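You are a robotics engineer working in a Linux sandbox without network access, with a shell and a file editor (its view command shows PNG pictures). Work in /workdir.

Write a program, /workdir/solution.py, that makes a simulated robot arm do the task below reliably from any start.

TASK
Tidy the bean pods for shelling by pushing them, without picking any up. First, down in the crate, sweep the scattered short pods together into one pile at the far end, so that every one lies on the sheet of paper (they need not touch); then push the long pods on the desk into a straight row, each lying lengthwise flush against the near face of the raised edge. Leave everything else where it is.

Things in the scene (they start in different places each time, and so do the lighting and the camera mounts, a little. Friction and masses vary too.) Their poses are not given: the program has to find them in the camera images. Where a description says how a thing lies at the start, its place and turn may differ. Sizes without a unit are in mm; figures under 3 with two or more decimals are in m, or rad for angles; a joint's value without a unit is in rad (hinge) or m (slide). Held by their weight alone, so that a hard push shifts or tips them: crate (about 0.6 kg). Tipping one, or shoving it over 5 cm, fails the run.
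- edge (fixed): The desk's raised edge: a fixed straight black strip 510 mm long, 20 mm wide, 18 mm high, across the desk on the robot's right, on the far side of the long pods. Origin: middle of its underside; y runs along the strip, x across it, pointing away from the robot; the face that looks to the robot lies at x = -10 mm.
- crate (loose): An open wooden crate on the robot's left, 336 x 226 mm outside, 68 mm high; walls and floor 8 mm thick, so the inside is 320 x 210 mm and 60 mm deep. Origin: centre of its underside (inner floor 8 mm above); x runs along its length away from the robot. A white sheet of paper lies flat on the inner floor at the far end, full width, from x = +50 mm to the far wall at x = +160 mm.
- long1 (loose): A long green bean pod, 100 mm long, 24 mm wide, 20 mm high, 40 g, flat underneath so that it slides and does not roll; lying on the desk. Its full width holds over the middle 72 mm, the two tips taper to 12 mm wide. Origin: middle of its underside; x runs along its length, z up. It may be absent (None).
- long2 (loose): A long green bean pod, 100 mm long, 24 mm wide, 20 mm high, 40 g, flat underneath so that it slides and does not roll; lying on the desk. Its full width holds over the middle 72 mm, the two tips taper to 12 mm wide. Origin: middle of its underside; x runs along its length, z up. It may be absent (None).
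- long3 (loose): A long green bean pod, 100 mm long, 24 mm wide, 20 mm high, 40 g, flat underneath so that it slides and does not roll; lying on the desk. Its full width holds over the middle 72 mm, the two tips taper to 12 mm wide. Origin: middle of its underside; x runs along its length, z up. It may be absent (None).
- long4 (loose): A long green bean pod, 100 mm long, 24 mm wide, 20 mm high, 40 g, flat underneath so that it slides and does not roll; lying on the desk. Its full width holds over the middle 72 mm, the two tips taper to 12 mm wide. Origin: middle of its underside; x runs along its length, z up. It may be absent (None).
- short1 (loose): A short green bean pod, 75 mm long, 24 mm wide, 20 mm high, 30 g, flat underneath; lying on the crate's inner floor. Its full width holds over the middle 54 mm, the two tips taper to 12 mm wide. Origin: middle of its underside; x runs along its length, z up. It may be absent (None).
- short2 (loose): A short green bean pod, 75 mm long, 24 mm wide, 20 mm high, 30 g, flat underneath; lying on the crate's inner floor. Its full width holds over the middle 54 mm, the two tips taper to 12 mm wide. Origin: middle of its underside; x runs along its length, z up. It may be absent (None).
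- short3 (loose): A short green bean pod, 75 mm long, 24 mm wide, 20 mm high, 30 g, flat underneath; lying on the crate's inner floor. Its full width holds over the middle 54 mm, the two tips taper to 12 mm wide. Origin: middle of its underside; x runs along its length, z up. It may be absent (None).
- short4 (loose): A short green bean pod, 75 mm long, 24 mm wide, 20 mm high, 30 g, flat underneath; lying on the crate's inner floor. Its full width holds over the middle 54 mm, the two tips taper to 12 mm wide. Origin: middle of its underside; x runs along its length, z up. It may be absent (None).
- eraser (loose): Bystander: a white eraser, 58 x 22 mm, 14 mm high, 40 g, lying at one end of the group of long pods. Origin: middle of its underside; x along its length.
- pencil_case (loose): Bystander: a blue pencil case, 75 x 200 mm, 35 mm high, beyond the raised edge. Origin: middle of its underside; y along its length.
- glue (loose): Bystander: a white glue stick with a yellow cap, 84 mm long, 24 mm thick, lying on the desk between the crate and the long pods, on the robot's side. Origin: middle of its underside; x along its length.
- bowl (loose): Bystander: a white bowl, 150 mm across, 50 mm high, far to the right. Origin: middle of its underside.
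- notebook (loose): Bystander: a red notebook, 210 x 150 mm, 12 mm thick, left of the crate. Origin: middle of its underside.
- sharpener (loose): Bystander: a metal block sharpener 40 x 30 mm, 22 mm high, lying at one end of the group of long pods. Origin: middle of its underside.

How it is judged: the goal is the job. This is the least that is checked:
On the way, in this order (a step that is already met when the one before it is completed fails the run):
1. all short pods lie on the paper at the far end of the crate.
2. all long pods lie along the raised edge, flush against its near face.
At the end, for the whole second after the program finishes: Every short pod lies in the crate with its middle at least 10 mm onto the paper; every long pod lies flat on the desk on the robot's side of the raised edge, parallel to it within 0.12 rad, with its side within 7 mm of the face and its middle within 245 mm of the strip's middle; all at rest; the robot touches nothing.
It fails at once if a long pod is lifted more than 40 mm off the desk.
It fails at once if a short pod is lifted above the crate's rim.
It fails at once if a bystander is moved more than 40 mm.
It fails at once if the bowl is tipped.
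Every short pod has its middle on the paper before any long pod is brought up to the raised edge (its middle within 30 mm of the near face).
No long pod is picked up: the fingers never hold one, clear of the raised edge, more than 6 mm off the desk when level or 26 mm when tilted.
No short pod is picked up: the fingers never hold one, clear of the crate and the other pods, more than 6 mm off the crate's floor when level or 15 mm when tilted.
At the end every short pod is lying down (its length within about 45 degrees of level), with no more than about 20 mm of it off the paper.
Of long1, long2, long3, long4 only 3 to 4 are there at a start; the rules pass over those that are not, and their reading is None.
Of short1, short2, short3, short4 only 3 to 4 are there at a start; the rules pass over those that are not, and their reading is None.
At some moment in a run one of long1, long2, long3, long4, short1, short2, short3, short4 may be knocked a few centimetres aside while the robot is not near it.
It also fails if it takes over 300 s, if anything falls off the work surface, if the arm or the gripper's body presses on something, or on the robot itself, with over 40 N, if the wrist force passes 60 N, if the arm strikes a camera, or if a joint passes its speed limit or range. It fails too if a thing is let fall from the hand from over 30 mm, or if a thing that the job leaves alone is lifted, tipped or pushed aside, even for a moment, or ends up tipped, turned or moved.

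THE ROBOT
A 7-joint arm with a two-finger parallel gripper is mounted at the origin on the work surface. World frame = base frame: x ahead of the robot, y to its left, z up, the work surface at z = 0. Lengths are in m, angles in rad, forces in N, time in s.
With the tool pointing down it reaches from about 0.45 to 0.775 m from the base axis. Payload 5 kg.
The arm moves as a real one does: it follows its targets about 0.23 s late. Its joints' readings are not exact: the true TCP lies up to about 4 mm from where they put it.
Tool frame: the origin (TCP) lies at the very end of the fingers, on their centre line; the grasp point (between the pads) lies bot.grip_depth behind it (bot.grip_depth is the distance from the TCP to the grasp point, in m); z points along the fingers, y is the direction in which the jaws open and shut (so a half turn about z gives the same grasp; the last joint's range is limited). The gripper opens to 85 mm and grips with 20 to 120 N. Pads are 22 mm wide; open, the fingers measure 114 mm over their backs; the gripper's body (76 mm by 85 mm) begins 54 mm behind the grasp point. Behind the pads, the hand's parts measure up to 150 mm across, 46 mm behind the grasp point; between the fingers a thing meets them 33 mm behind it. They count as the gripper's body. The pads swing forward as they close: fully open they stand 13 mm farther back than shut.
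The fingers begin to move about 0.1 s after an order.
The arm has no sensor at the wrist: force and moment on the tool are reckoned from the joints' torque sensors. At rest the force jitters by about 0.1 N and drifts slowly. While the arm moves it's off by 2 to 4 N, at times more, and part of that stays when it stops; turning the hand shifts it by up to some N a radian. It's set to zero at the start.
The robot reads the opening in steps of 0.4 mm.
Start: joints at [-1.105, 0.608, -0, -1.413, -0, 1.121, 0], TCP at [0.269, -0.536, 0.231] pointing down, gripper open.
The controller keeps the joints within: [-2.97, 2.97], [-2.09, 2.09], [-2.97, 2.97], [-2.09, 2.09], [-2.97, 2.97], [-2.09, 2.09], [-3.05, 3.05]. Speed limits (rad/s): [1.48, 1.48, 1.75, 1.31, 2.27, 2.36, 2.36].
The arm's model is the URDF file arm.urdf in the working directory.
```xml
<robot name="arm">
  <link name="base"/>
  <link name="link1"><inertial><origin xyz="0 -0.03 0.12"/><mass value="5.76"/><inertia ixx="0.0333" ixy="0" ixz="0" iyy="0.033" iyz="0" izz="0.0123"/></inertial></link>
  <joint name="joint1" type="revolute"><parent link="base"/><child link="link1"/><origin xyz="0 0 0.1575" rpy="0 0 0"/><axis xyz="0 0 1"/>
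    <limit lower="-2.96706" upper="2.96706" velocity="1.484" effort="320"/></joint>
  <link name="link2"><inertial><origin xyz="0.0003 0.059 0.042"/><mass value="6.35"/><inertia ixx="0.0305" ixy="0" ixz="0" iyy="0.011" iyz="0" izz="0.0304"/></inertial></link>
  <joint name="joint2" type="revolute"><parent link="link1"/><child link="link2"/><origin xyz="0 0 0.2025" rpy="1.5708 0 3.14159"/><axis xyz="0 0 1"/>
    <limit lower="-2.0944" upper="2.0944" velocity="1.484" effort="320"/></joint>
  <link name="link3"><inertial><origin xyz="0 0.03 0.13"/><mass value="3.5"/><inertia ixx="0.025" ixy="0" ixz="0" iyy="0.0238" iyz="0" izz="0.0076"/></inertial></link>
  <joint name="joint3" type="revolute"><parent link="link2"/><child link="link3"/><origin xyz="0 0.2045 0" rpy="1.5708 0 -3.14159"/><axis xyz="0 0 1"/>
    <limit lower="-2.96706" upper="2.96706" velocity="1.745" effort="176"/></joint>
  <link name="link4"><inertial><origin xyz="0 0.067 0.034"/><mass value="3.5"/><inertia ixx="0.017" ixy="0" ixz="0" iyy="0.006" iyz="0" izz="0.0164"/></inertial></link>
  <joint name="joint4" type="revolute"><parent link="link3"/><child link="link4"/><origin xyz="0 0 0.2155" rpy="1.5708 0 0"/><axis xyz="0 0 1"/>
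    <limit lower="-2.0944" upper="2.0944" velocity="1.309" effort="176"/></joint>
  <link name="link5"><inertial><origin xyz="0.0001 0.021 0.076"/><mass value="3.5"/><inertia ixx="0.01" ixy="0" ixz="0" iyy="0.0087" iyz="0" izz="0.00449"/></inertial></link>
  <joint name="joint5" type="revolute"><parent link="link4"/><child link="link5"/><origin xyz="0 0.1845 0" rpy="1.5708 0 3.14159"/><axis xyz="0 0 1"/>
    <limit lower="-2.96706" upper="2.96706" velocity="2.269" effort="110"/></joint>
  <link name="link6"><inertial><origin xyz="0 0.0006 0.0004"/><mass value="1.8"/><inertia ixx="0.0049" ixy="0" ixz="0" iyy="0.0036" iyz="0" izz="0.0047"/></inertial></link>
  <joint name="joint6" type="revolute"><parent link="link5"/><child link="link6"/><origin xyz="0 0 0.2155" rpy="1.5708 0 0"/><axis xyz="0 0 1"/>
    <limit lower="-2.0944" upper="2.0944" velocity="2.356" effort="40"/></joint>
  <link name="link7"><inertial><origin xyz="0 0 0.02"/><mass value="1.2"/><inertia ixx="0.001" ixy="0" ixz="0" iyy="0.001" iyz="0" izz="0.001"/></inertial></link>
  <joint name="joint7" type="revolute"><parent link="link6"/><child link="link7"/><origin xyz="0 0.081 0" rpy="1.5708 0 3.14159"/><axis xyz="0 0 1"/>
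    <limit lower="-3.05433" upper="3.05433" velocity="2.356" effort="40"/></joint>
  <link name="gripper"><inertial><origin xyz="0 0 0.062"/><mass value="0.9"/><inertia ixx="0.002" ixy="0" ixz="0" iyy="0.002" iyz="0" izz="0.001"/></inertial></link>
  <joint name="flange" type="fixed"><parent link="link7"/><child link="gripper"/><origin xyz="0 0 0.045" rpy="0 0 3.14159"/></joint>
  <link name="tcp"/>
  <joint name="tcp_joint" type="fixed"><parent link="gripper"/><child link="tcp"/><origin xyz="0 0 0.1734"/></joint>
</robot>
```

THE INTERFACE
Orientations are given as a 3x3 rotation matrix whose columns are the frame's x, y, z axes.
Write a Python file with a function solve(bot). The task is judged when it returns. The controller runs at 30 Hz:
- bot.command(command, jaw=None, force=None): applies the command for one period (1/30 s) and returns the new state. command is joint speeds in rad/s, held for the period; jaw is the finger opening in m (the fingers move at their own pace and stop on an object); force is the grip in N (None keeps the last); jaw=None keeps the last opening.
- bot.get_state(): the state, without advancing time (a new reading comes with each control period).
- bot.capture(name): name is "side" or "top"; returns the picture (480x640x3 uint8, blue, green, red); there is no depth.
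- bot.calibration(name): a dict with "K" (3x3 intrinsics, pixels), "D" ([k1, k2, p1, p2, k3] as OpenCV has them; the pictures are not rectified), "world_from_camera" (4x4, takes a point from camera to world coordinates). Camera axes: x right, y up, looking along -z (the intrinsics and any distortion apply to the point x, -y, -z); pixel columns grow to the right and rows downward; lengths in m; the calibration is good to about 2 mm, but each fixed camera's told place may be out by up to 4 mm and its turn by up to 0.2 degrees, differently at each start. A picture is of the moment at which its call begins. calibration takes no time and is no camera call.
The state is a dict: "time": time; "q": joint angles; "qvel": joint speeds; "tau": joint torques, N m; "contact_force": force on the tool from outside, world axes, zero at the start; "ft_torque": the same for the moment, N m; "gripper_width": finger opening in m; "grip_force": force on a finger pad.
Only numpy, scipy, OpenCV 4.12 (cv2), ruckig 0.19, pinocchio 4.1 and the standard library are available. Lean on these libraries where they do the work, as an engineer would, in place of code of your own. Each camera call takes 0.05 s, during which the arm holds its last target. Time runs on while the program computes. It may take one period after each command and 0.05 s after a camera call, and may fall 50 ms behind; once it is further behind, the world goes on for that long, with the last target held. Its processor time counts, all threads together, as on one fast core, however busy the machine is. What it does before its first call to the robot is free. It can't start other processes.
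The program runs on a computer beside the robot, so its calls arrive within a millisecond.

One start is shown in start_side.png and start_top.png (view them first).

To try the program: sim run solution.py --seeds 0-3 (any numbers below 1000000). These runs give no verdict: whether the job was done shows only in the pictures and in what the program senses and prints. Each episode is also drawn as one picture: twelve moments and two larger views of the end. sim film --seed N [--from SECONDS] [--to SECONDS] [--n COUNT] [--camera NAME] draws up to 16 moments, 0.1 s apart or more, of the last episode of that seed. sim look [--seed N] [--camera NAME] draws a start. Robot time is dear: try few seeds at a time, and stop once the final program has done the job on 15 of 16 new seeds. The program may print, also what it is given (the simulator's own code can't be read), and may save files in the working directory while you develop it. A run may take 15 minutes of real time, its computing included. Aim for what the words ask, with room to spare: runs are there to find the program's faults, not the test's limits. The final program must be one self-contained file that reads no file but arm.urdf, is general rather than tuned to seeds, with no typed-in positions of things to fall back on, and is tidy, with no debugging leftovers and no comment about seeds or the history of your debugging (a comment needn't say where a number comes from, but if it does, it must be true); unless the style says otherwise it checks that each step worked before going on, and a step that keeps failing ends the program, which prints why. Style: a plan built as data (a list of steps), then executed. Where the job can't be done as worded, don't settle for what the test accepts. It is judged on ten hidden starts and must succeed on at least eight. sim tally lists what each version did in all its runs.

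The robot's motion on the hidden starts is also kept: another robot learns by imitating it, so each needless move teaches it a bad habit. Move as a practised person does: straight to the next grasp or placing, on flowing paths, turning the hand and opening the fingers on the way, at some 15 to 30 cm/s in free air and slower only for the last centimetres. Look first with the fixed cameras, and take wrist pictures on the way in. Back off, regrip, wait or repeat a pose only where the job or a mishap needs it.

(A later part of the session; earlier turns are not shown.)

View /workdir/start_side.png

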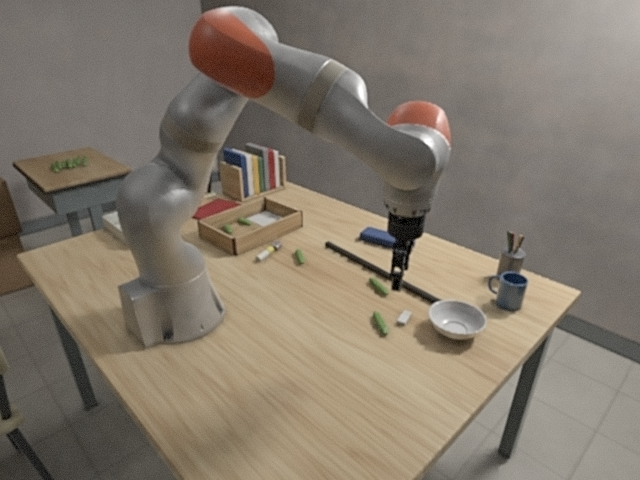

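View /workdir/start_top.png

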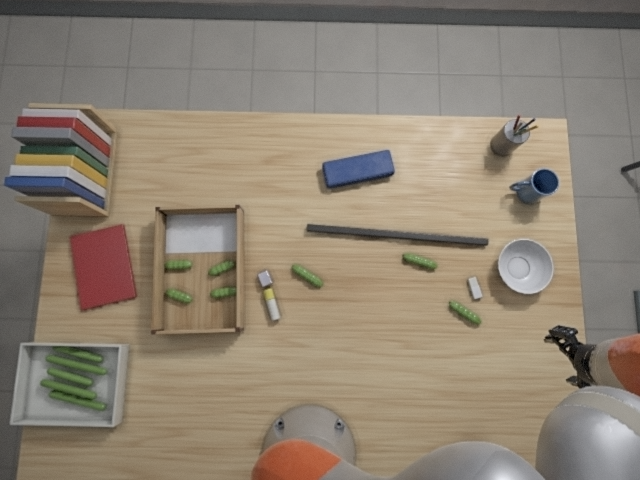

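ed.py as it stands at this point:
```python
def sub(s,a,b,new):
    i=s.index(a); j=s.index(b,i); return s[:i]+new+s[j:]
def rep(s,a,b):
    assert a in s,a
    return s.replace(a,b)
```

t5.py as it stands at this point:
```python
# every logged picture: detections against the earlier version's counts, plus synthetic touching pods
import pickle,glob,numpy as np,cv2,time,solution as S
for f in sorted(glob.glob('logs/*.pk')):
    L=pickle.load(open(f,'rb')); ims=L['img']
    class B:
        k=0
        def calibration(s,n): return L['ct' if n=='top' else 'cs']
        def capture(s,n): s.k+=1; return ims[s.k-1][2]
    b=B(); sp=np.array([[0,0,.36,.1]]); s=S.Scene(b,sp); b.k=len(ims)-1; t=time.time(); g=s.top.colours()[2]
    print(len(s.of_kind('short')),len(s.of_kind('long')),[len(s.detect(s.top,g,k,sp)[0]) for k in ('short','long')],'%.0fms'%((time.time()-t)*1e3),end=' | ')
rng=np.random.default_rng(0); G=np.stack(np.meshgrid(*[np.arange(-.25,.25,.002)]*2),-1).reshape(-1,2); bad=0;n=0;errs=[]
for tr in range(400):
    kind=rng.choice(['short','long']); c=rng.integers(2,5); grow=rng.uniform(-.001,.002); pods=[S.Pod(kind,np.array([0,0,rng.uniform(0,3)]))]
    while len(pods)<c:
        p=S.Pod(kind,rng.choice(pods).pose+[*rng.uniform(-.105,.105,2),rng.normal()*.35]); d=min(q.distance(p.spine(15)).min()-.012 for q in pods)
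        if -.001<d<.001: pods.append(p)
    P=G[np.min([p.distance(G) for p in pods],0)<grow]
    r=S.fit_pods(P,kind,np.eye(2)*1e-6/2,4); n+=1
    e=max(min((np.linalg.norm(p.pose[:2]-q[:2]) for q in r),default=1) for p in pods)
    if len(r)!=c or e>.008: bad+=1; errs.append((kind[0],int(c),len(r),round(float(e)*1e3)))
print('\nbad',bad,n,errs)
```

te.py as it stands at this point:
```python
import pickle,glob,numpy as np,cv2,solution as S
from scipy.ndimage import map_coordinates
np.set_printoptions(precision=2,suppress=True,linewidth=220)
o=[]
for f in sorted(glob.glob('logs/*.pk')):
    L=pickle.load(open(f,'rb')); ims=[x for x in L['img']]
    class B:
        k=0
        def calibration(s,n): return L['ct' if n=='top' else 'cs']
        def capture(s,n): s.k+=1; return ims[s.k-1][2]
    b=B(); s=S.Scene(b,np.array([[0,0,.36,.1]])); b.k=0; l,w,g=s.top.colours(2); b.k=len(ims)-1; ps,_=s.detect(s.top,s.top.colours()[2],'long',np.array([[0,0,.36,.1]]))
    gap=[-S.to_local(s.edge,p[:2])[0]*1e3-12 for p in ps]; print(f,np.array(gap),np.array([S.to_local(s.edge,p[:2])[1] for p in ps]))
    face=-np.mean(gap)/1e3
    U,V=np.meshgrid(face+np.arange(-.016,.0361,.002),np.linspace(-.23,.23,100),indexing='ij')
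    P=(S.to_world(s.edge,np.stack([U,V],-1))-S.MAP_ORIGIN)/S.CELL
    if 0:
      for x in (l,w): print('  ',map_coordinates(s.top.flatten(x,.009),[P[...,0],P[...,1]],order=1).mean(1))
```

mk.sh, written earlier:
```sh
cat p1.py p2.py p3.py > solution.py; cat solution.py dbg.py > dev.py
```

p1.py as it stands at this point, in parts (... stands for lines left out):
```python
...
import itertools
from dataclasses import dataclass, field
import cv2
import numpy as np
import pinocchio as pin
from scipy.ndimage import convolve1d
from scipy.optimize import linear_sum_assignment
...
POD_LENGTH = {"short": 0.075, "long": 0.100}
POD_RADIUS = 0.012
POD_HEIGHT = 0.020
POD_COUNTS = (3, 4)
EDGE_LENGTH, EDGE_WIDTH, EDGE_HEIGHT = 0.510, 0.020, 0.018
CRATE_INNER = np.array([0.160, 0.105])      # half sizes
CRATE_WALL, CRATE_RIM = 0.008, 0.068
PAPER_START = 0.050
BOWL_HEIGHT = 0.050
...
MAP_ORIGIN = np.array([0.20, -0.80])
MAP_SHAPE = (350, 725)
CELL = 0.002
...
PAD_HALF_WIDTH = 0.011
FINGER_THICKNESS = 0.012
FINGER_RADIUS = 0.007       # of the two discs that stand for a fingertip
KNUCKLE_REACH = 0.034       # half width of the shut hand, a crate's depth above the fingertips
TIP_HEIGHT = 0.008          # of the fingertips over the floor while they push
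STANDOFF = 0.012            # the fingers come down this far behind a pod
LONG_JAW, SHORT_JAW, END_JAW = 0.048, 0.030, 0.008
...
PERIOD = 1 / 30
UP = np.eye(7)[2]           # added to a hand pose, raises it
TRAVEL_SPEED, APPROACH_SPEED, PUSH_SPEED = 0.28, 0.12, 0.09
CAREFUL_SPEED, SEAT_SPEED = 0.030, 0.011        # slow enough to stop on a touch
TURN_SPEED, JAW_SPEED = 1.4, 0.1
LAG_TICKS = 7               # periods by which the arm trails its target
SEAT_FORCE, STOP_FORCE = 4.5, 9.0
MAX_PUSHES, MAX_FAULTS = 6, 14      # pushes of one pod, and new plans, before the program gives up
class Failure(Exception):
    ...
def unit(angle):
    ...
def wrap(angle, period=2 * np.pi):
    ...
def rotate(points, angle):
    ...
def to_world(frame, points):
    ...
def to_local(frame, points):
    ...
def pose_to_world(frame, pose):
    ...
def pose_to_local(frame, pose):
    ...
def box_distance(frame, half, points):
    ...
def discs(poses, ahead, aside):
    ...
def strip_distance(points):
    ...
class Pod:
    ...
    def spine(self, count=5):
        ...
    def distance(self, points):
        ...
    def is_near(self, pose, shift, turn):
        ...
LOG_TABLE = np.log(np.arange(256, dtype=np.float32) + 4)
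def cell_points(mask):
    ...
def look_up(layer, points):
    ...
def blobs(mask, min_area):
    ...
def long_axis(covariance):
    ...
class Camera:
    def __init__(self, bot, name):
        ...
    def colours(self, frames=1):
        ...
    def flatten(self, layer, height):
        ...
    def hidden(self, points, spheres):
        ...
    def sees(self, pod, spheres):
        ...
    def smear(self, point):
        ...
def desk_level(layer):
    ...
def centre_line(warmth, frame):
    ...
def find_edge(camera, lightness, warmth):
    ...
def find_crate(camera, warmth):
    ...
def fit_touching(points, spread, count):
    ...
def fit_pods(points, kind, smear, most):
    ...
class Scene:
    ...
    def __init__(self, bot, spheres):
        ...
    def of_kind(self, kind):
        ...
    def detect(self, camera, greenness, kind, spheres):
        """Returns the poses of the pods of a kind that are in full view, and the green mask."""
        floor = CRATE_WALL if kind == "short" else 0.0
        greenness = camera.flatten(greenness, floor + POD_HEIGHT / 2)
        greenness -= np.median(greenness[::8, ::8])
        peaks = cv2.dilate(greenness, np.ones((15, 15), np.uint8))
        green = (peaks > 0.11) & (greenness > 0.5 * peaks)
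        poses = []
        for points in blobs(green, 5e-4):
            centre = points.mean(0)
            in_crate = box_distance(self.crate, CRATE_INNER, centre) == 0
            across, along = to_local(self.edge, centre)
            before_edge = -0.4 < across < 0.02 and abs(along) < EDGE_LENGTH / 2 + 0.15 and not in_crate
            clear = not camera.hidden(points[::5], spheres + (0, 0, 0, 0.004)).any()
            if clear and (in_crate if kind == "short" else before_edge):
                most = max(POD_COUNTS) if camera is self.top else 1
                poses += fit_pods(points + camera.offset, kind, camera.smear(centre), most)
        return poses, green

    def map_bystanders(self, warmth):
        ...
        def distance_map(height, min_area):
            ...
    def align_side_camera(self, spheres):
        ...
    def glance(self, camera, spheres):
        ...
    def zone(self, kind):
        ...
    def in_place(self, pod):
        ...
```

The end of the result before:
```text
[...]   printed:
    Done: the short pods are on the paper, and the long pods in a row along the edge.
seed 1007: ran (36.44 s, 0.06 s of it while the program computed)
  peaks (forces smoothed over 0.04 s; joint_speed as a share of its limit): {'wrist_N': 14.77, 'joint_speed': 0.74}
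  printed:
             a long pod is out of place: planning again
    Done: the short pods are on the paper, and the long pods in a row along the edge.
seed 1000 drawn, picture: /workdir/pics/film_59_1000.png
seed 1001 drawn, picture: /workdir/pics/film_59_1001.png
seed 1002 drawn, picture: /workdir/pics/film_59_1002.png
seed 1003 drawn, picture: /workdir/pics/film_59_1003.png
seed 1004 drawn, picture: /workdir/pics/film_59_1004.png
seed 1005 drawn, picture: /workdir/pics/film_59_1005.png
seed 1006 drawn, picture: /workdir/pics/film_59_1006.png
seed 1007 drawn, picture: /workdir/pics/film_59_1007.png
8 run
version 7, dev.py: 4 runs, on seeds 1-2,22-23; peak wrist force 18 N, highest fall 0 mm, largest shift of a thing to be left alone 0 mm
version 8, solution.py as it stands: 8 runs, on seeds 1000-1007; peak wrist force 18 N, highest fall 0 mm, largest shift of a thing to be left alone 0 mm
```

```bash
cd /workdir; cat > ends.py <<'E'
import cv2,sys,glob,numpy as np
o=[]
for s in range(int(sys.argv[1]),int(sys.argv[2])+1):
    im=cv2.imread(sorted(glob.glob(f'pics/film_*_{s}.png'))[-1]); c=cv2.resize(im[675+130:675+340,110:560],None,fx=2.1,fy=2.1,interpolation=cv2.INTER_CUBIC); cv2.putText(c,str(s),(5,25),0,.9,(0,0,255),2); o.append(c)
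cv2.imwrite('a.png',np.vstack([np.hstack(o[i:i+2]) for i in range(0,len(o),2)]))
E
python ends.py 1000 1007; sed -n '/seed 1005: ran/,/seed 1006: ran/p;/seed 1007: ran/,/Done/p' f1.txt
```

View /workdir/a.png

```text
seed 1005: ran (27.16 s, 0.07 s of it while the program computed)
  peaks (forces smoothed over 0.04 s; joint_speed as a share of its limit): {'wrist_N': 16.98, 'joint_speed': 0.62}
  printed:
      0.0 s: sweep 1 short pod(s) onto the paper
      6.1 s: sweep 2 short pod(s) onto the paper
     10.3 s: push a long pod to the edge
     15.3 s: push a long pod to the edge
     19.2 s: push a long pod to the edge
     23.8 s: withdraw and check
             the place of a short pod is in doubt: planning again
     25.2 s: move aside to see the pods
    Done: the short pods are on the paper, and the long pods in a row along the edge.
seed 1006: ran (26.25 s, 0.05 s of it while the program computed)
seed 1007: ran (36.44 s, 0.06 s of it while the program computed)
  peaks (forces smoothed over 0.04 s; joint_speed as a share of its limit): {'wrist_N': 14.77, 'joint_speed': 0.74}
  printed:
      0.0 s: sweep 2 short pod(s) onto the paper
      6.9 s: sweep 2 short pod(s) onto the paper
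     10.9 s: push a long pod to the edge
     16.2 s: push a long pod to the edge
     20.8 s: push a long pod to the edge
     24.0 s: push a long pod to the edge
     29.0 s: withdraw and check
             a long pod is out of place: planning again
     30.6 s: push a long pod to the edge
     33.6 s: withdraw and check
    Done: the short pods are on the paper, and the long pods in a row along the edge.
```

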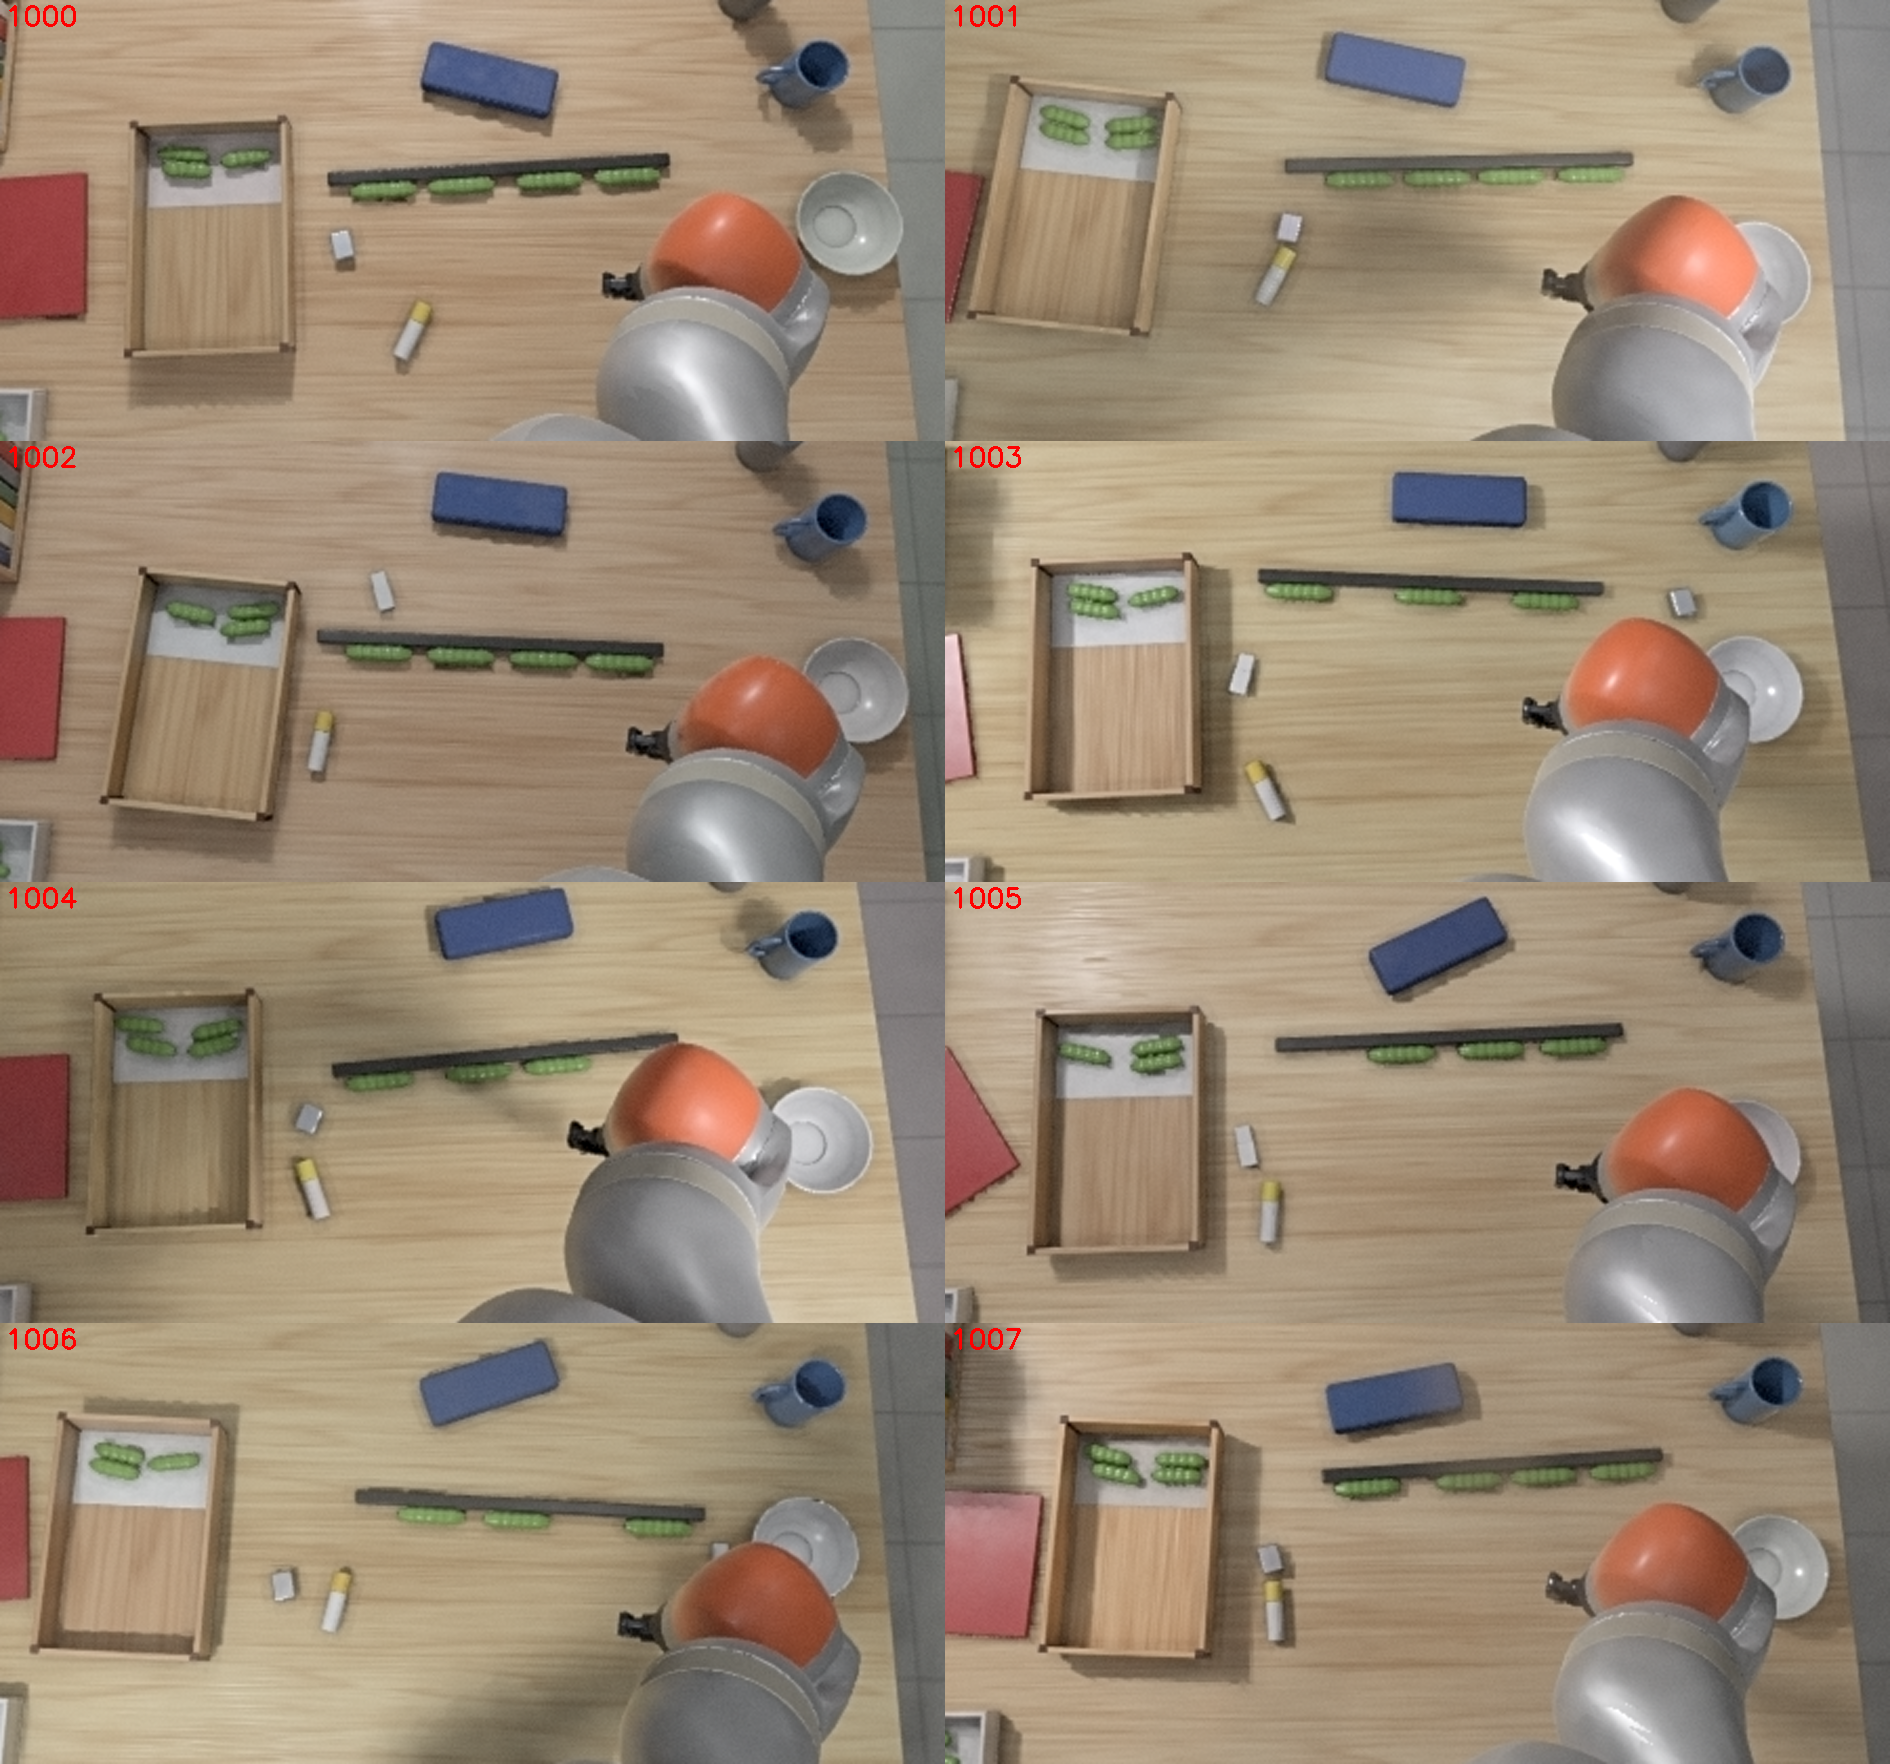

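```bash
cd /workdir; for s in 1005 1007; do sim run dev.py --seeds $s > out$s.txt & done; wait; cat out1005.txt out1007.txt | grep -v "vis [01]*$"
```

```text
seed 1005: ran (26.5 s, 0.1 s of it while the program computed)
  peaks (forces smoothed over 0.04 s; joint_speed as a share of its limit): {'wrist_N': 15.83, 'joint_speed': 0.62}
  printed:
      0.0 s: sweep 1 short pod(s) onto the paper
      6.1 s: sweep 2 short pod(s) onto the paper
     10.3 s: push a long pod to the edge
               glance top vis 111110 s*:(-10,-0,12) s*:(-12,-1,18) s*:(-7,1,-14)
             edge_error 5.3
     15.2 s: push a long pod to the edge
               glance top vis 111001 s:(-6,1,-11) l*:(3,3,0)
             edge_error 4.4
     19.1 s: push a long pod to the edge
               glance top vis 111011 s:(4,-3,13) l*:(3,1,-0)
             edge_error 3.8
     23.8 s: withdraw and check
               glance top vis 111111 s*:(0,-1,-1) s*:(-0,2,-1) s*:(0,0,-0) l*:(3,2,-1) l*:(0,0,0) l*:(0,0,0)
    Done: the short pods are on the paper, and the long pods in a row along the edge.
    END t=25.2 long (-2.7,-179,-0.6) (-2.8,-59,-0.3) (-2.6,74,0.1) short (95,-43,12) (116,-44,18) (113,63,-14)
    log 340432
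seed 1005 drawn, picture: /workdir/pics/film_60_1005.png
1 run
seed 1007: ran (36.61 s, 0.23 s of it while the program computed)
  peaks (forces smoothed over 0.04 s; joint_speed as a share of its limit): {'wrist_N': 14.85, 'joint_speed': 0.74}
  printed:
      0.0 s: sweep 2 short pod(s) onto the paper
      7.0 s: sweep 2 short pod(s) onto the paper
     11.0 s: push a long pod to the edge
               glance top vis 11111001 s*:(-9,-1,3) s*:(-8,-2,-14) s*:(-5,15,-17) s*:(-10,-3,-2)
             edge_error 4.4
     16.3 s: push a long pod to the edge
               glance top vis 11110000 l:(1,-4,1)
             edge_error 3.1
     21.0 s: push a long pod to the edge
               glance top vis 11110010 l*:(3,4,0)
             edge_error 1.9
     24.1 s: push a long pod to the edge
               glance top vis 11110111 l*:(2,5,-0) l*:(2,-1,0)
             edge_error 0.9
     29.2 s: withdraw and check
               glance top vis 11111111 s*:(0,-1,-0) s*:(-0,1,-0) s*:(-0,-0,-0) s*:(0,1,3) l*:(2,3,-1) l*:(-52,-24,0) l*:(-0,-0,-0) l*:(0,-0,0)
             a long pod is out of place: planning again
     30.7 s: push a long pod to the edge
             edge_error 3.0
     33.7 s: withdraw and check
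               glance top vis 11111111 s*:(0,-0,-1) s*:(0,-0,-1) s*:(0,-1,-0) s*:(0,1,3) l*:(-0,-1,-0) l*:(2,1,-0) l*:(-0,-0,0) l*:(-0,0,-0)
    Done: the short pods are on the paper, and the long pods in a row along the edge.
    END t=35.3 long (-2.0,-192,-0.9) (-2.0,40,-0.3) (-2.6,190,0.4) (-2.1,-74,0.1) short (97,-44,1) (98,49,-14) (125,66,-16) (120,-45,1)
    log 338357
seed 1007 drawn, picture: /workdir/pics/film_61_1007.png
1 run
```

```bash
cd /workdir; cat > t8.py <<'E'
import pickle,glob,numpy as np,cv2,solution as S
R=[]; of=S.fit_pods; tiles=[]
def fp(points,kind,smear,most):
    r=of(points,kind,smear,most); spread=np.array([0.25*S.POD_LENGTH[kind],0.55*.012]); blur=.003+np.sqrt(np.trace(smear))
    filled=len(points)*4e-6/(S.POD_LENGTH[kind]*.024)
    cov=[(np.min([S.Pod(kind,p).distance(points) for p in S.fit_touching(points[::3],spread,c)],0)<blur).mean() for c in (1,2,3,4)]
    R.append((f,kind,len(r),filled,np.round(cov,3))); return r
S.fit_pods=fp
for f in sorted(glob.glob('logs/*.pk')):
    L=pickle.load(open(f,'rb')); ims=L['img']
    class B:
        k=0
        def calibration(s,n): return L['ct' if n=='top' else 'cs']
        def capture(s,n): s.k+=1; return ims[s.k-1][2]
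        def get_state(s): return ims[0][1]
    S.fit_pods=of; b=B(); sp=np.array([[0,0,.36,.1]]); s=S.Scene(b,sp); a=S.Arm(b); S.fit_pods=fp
    for k in range(3,len(ims)):
        if ims[k][0]=='top' and ims[k][1]['time']>11:
            b.k=k; g=s.top.colours()[2]; _,m=s.detect(s.top,g,'short',a.spheres(np.array(ims[k][1]['q']))+(0,0,0,.01))
            if '340432' in f:
                c=((S.to_world(s.crate,(.105,0))-S.MAP_ORIGIN)/S.CELL).astype(int); cr=lambda x:cv2.resize(x[c[0]-35:c[0]+35,c[1]-60:c[1]+60][::-1,::-1],None,fx=4,fy=4)
                tiles.append(np.vstack([cr(s.top.flatten(ims[k][2],.018)),cr(np.dstack([m.astype('u1')*255]*3))]))
cv2.imwrite('a.png',np.hstack(tiles))
for n in range(5):
    X=[r for r in R if r[2]==n]
    if X: print(n,len(X),'filled',np.percentile([r[3] for r in X],[0,50,100]).round(2),'cov min',np.min([r[4] for r in X],0),'max',np.max([r[4] for r in X],0))
for r in R:
    if '340432' in r[0]: print(r)
E
python t8.py
```

View /workdir/a.png

```text
0 1 filled [0.38 0.38 0.38] cov min [1. 1. 1. 1.] max [1. 1. 1. 1.]
1 49 filled [0.58 0.78 0.87] cov min [1. 1. 1. 1.] max [1. 1. 1. 1.]
2 128 filled [1.27 1.63 1.79] cov min [0.657 1.    1.    1.   ] max [0.809 1.    1.    1.   ]
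4 10 filled [3.33 3.44 3.49] cov min [0.27  0.706 0.87  0.998] max [0.306 0.779 0.906 1.   ]
('logs/340432.pk', 'short', 2, 1.3622222222222222, array([0.773, 1.   , 1.   , 1.   ]))
('logs/340432.pk', 'short', 1, 0.8577777777777779, array([1., 1., 1., 1.]))
('logs/340432.pk', 'short', 0, 0.3844444444444445, array([1., 1., 1., 1.]))
('logs/340432.pk', 'short', 1, 0.8622222222222222, array([1., 1., 1., 1.]))
('logs/340432.pk', 'short', 1, 0.5844444444444444, array([1., 1., 1., 1.]))
('logs/340432.pk', 'short', 2, 1.268888888888889, array([0.8, 1. , 1. , 1. ]))
('logs/340432.pk', 'short', 1, 0.86, array([1., 1., 1., 1.]))
('logs/340432.pk', 'short', 2, 1.2666666666666666, array([0.796, 1.   , 1.   , 1.   ]))
('logs/340432.pk', 'short', 1, 0.8555555555555555, array([1., 1., 1., 1.]))
```

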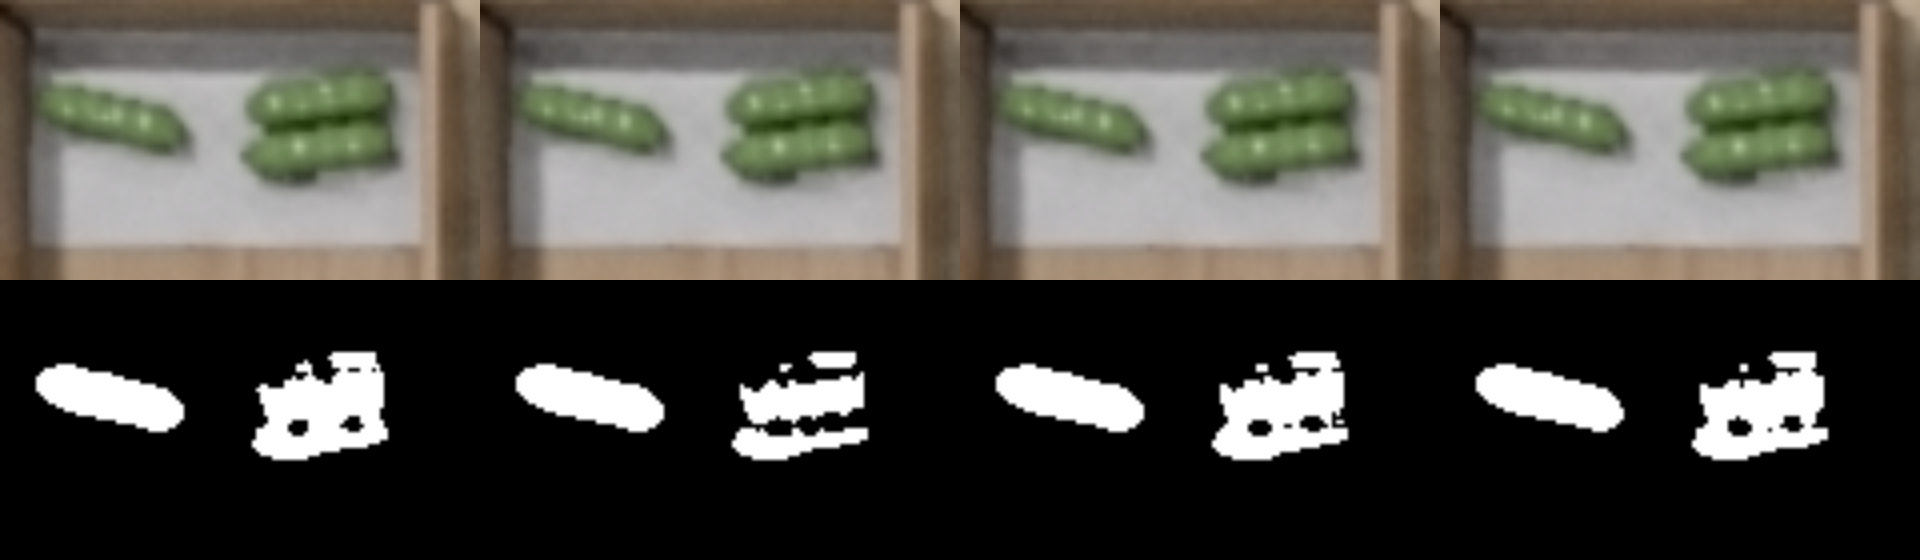

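```bash
cd /workdir; python - <<'E'
from ed import *
s=open('p1.py').read()
s=rep(s,"""        peaks = cv2.dilate(greenness, np.ones((15, 15), np.uint8))
        green = (peaks > 0.11) & (greenness > 0.5 * peaks)
""","""        # An outline is cut at half the nearby peak. That is capped, as a crevice between pods is greener than they.
        peaks = np.minimum(cv2.dilate(greenness, np.ones((15, 15), np.uint8)), 0.28)
        green = np.uint8((peaks > 0.11) & (greenness > 0.5 * peaks))
        green = cv2.morphologyEx(green, cv2.MORPH_CLOSE, np.ones((3, 3), np.uint8))
""")
open('p1.py','w').write(s)
E
sh mk.sh; python t8.py | head -4; cp a.png c.png; sed "s/'short',a.sph/'long',a.sph/" t8.py > t9.py; python t9.py | grep -v logs; python t5.py | head -1; python te.py | cut -c1-50;  python tp.py | sed 's/crate.*off/ /' | tr '\n' ';'
```

View /workdir/c.png

```text
1 48 filled [0.76 0.84 0.91] cov min [1. 1. 1. 1.] max [1. 1. 1. 1.]
2 129 filled [1.6  1.8  1.99] cov min [0.669 1.    1.    1.   ] max [0.772 1.    1.    1.   ]
4 10 filled [3.62 3.84 3.89] cov min [0.281 0.671 0.827 0.999] max [0.307 0.732 0.879 1.   ]
('logs/340432.pk', 'short', 2, 1.7866666666666666, array([0.703, 1.   , 1.   , 1.   ]))
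1 175 filled [0.73 1.   1.18] cov min [0.997 1.    1.    1.   ] max [1. 1. 1. 1.]
2 6 filled [1.99 2.3  2.36] cov min [0.472 1.    0.99  1.   ] max [0.539 1.    1.    1.   ]
4 4 [4, 4] 24ms | 4 3 [4, 3] 19ms | 3 3 [3, 3] 15ms | 4 4 [4, 4] 26ms | 4 4 [4, 4] 19ms | 4 3 [4, 3] 39ms | 4 4 [4, 4] 47ms | 3 4 [3, 4] 16ms | 3 3 [3, 3] 15ms | 4 4 [4, 4] 19ms | 3 3 [3, 3] 15ms | 4 4 [4, 4] 20ms | 3 3 [3, 3] 16ms | 3 3 [3, 3] 11ms | 4 4 [4, 4] 19ms | 3 3 [3, 3] 15ms | 3 4 [3, 4] 15ms | 4 4 [4, 4] 26ms | 
logs/307424.pk [-3.08 -2.49 -2.13 -1.88] [-0.19 -0
logs/310125.pk [-1.01 -1.17 -1.13] [-0.08  0.08  0
logs/310771.pk [-0.88 -0.73 -1.86] [-0.1   0.07  0
logs/314927.pk [-2.26 -2.27 -1.97 -2.19] [ 0.07 -0
logs/318243.pk [-1.85 -1.5  -1.4  -0.83] [ 0.15  0
logs/319040.pk [-2.08 -1.97 -1.83] [-0.08  0.07  0
logs/319801.pk [-2.   -2.24 -2.28 -2.28] [ 0.2   0
logs/325150.pk [-1.29 -1.35 -1.48 -1.8 ] [ 0.2   0
logs/325157.pk [-1.12 -1.38 -1.44] [-0.2   0.05  0
logs/329728.pk [-1.66 -2.14 -2.03 -2.  ] [-0.19 -0
logs/330335.pk [-1.14 -1.17 -1.64] [ 0.12 -0.03 -0
logs/332123.pk [-2.04 -1.54 -1.06 -1.36] [-0.17 -0
logs/333063.pk [-2.65 -2.28 -2.7 ] [ 0.19 -0.19 -0
logs/336111.pk [-0.1  -0.17 -0.26] [-0.02  0.09  0
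logs/338357.pk [-2.62 -2.01 -2.1  -2.02] [ 0.19  0
logs/340432.pk [-2.75 -2.72 -3.06] [-0.06  0.07 -0
logs/345741.pk [-0.91 -0.65 -0.54 -0.47] [-0.05  0
logs/347091.pk [-0.42 -0.86 -1.3  -1.02] [-0.2  -0
0 0.11   [4. 2.] serr [4. 2. 2.];1 0.10   [ 1. 13.] serr [1. 2. 1.];2 0.10   [7. 4.] serr [1. 1. 2.];3 0.11   [-3. -9.] serr [ 61. 321.  52.];4 0.09   [ 0. -1.] serr [0. 2. 3.];5 0.10   [-4. -4.] serr [2. 2. 2.];6 0.10   [-6. -7.] serr [0. 1. 2.];7 0.10   [ 0. -6.] serr [0. 1. 1.];8 0.10   [3. 5.] serr [2. 2. 1.];9 0.11   [ 9. -3.] serr [3. 1. 2.];10 0.10   [-0. -8.] serr [2. 3. 2.];11 0.10   [-8. -5.] serr [2. 2. 3.];12 0.13   [ 5. -4.] serr [2. 1. 1.];13 0.11   [ 5. -0.] serr [1. 3. 3.];14 0.12   [1. 4.] serr [1. 1. 2.];15 0.10   [3. 3.] serr [1. 1. 1.];16 0.10   [-6. -5.] serr [1. 3. 1.];17 0.12   [-6.  1.] serr [1. 2. 2.];18 0.11   [-3. -7.] serr [1. 3. 1.];19 0.11   [-3. -2.] serr [1. 2. 3.];20 0.10   [-0. -2.] serr [1. 1. 2.];21 0.11   [10.  9.] serr [3. 2. 2.];22 0.11   [-0. -2.] serr [2. 4. 7.];23 0.13   [ 7. -1.] serr [1. 2. 3.];24 0.11   [-0. 10.] serr [1. 1. 1.];25 0.10   [-9. -5.] serr [1. 2. 2.];26 0.11   [-7. -2.] serr [2. 1. 1.];27 0.11   [10. -0.] serr [2. 1. 2.];28 0.10   [0. 3.] serr [0. 2. 1.];29 0.10   [3. 4.] serr [2. 1. 2.];30 0.11   [-3. -0.] serr [0. 1. 2.];31 0.10   [12.  2.] serr [1. 1. 3.];
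```

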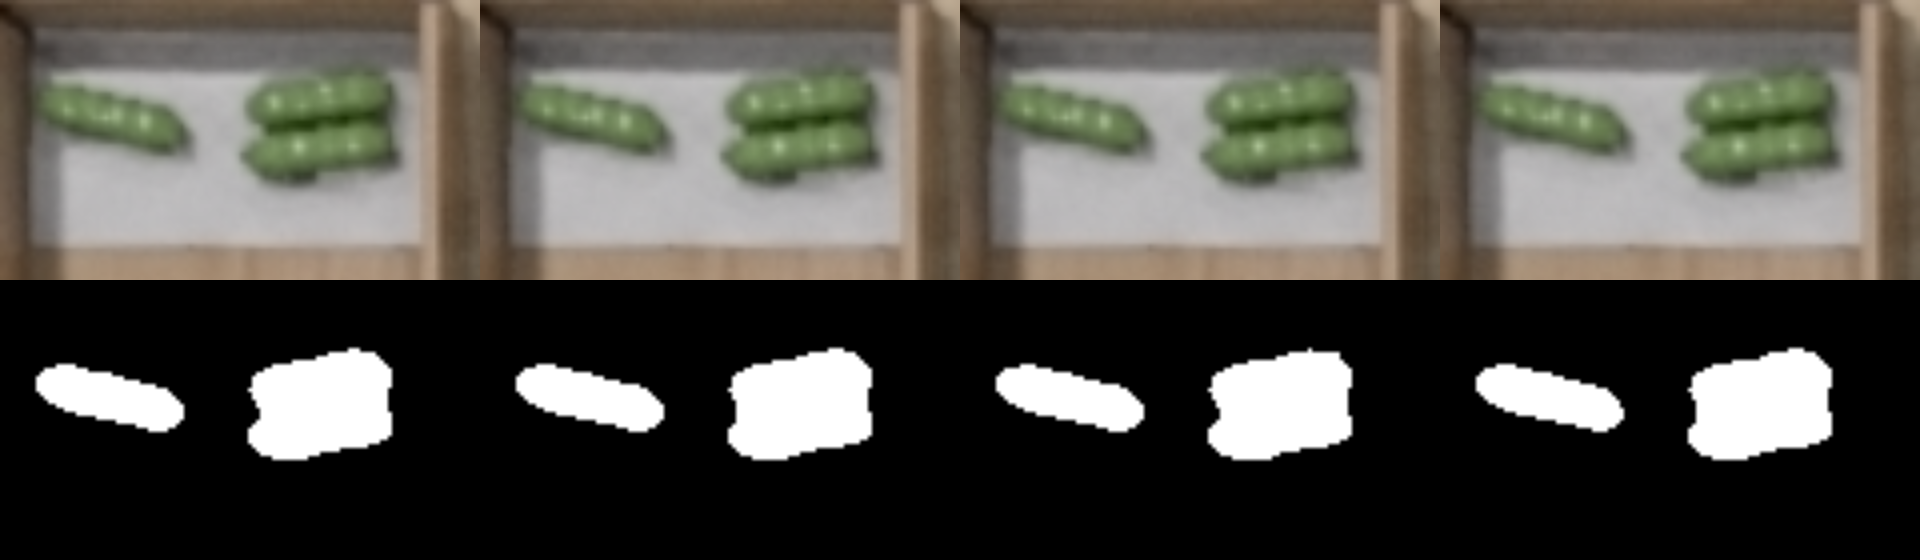

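```bash
cd /workdir; awk 'length>120{print FNR}' solution.py; sim run solution.py --seeds 2000-2007 > f2.txt; grep -v "s: \(sweep\|push\|withdraw and\|shift\)\|printed\|drawn" f2.txt; sim tally | tail -1; python ends.py 2000 2007
```

View /workdir/a.png

```text
seed 2000: ran (36.9 s, 0.53 s of it while the program computed)
  peaks (forces smoothed over 0.04 s; joint_speed as a share of its limit): {'wrist_N': 18.68, 'joint_speed': 0.74}
    Done: the short pods are on the paper, and the long pods in a row along the edge.
seed 2001: ran (26.97 s, 0.07 s of it while the program computed)
  peaks (forces smoothed over 0.04 s; joint_speed as a share of its limit): {'wrist_N': 17.06, 'joint_speed': 0.7}
    Done: the short pods are on the paper, and the long pods in a row along the edge.
seed 2002: ran (36.38 s, 0.57 s of it while the program computed)
  peaks (forces smoothed over 0.04 s; joint_speed as a share of its limit): {'wrist_N': 16.68, 'joint_speed': 0.76}
    Done: the short pods are on the paper, and the long pods in a row along the edge.
seed 2003: ran (1.4 s)
  peaks (forces smoothed over 0.04 s; joint_speed as a share of its limit): {'wrist_N': 0.03, 'joint_speed': 0.0}
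    Stopped: the crate's sheet of paper is not to be seen.
seed 2004: ran (33.09 s, 0.53 s of it while the program computed)
  peaks (forces smoothed over 0.04 s; joint_speed as a share of its limit): {'wrist_N': 15.91, 'joint_speed': 0.71}
    Done: the short pods are on the paper, and the long pods in a row along the edge.
seed 2005: ran (28.25 s, 0.05 s of it while the program computed)
  peaks (forces smoothed over 0.04 s; joint_speed as a share of its limit): {'wrist_N': 16.57, 'joint_speed': 0.72}
    Done: the short pods are on the paper, and the long pods in a row along the edge.
seed 2006: ran (27.3 s)
  peaks (forces smoothed over 0.04 s; joint_speed as a share of its limit): {'wrist_N': 17.35, 'joint_speed': 0.72}
    Done: the short pods are on the paper, and the long pods in a row along the edge.
seed 2007: ran (27.48 s, 0.05 s of it while the program computed)
  peaks (forces smoothed over 0.04 s; joint_speed as a share of its limit): {'wrist_N': 16.14, 'joint_speed': 0.68}
    Done: the short pods are on the paper, and the long pods in a row along the edge.
8 run
version 10, solution.py as it stands: 8 runs, on seeds 2000-2007; peak wrist force 19 N, highest fall 1 mm, largest shift of a thing to be left alone 0 mm
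Traceback (most recent call last):
  File "/workdir/ends.py", line 4, in <module>
    im=cv2.imread(sorted(glob.glob(f'pics/film_*_{s}.png'))[-1]); c=cv2.resize(im[675+130:675+340,110:560],None,fx=2.1,fy=2.1,interpolation=cv2.INTER_CUBIC); cv2.putText(c,str(s),(5,25),0,.9,(0,0,255),2); o.append(c)
                  ~~~~~~~~~~~~~~~~~~~~~~~~~~~~~~~~~~~~~~~~~^^^^
IndexError: list index out of range
```

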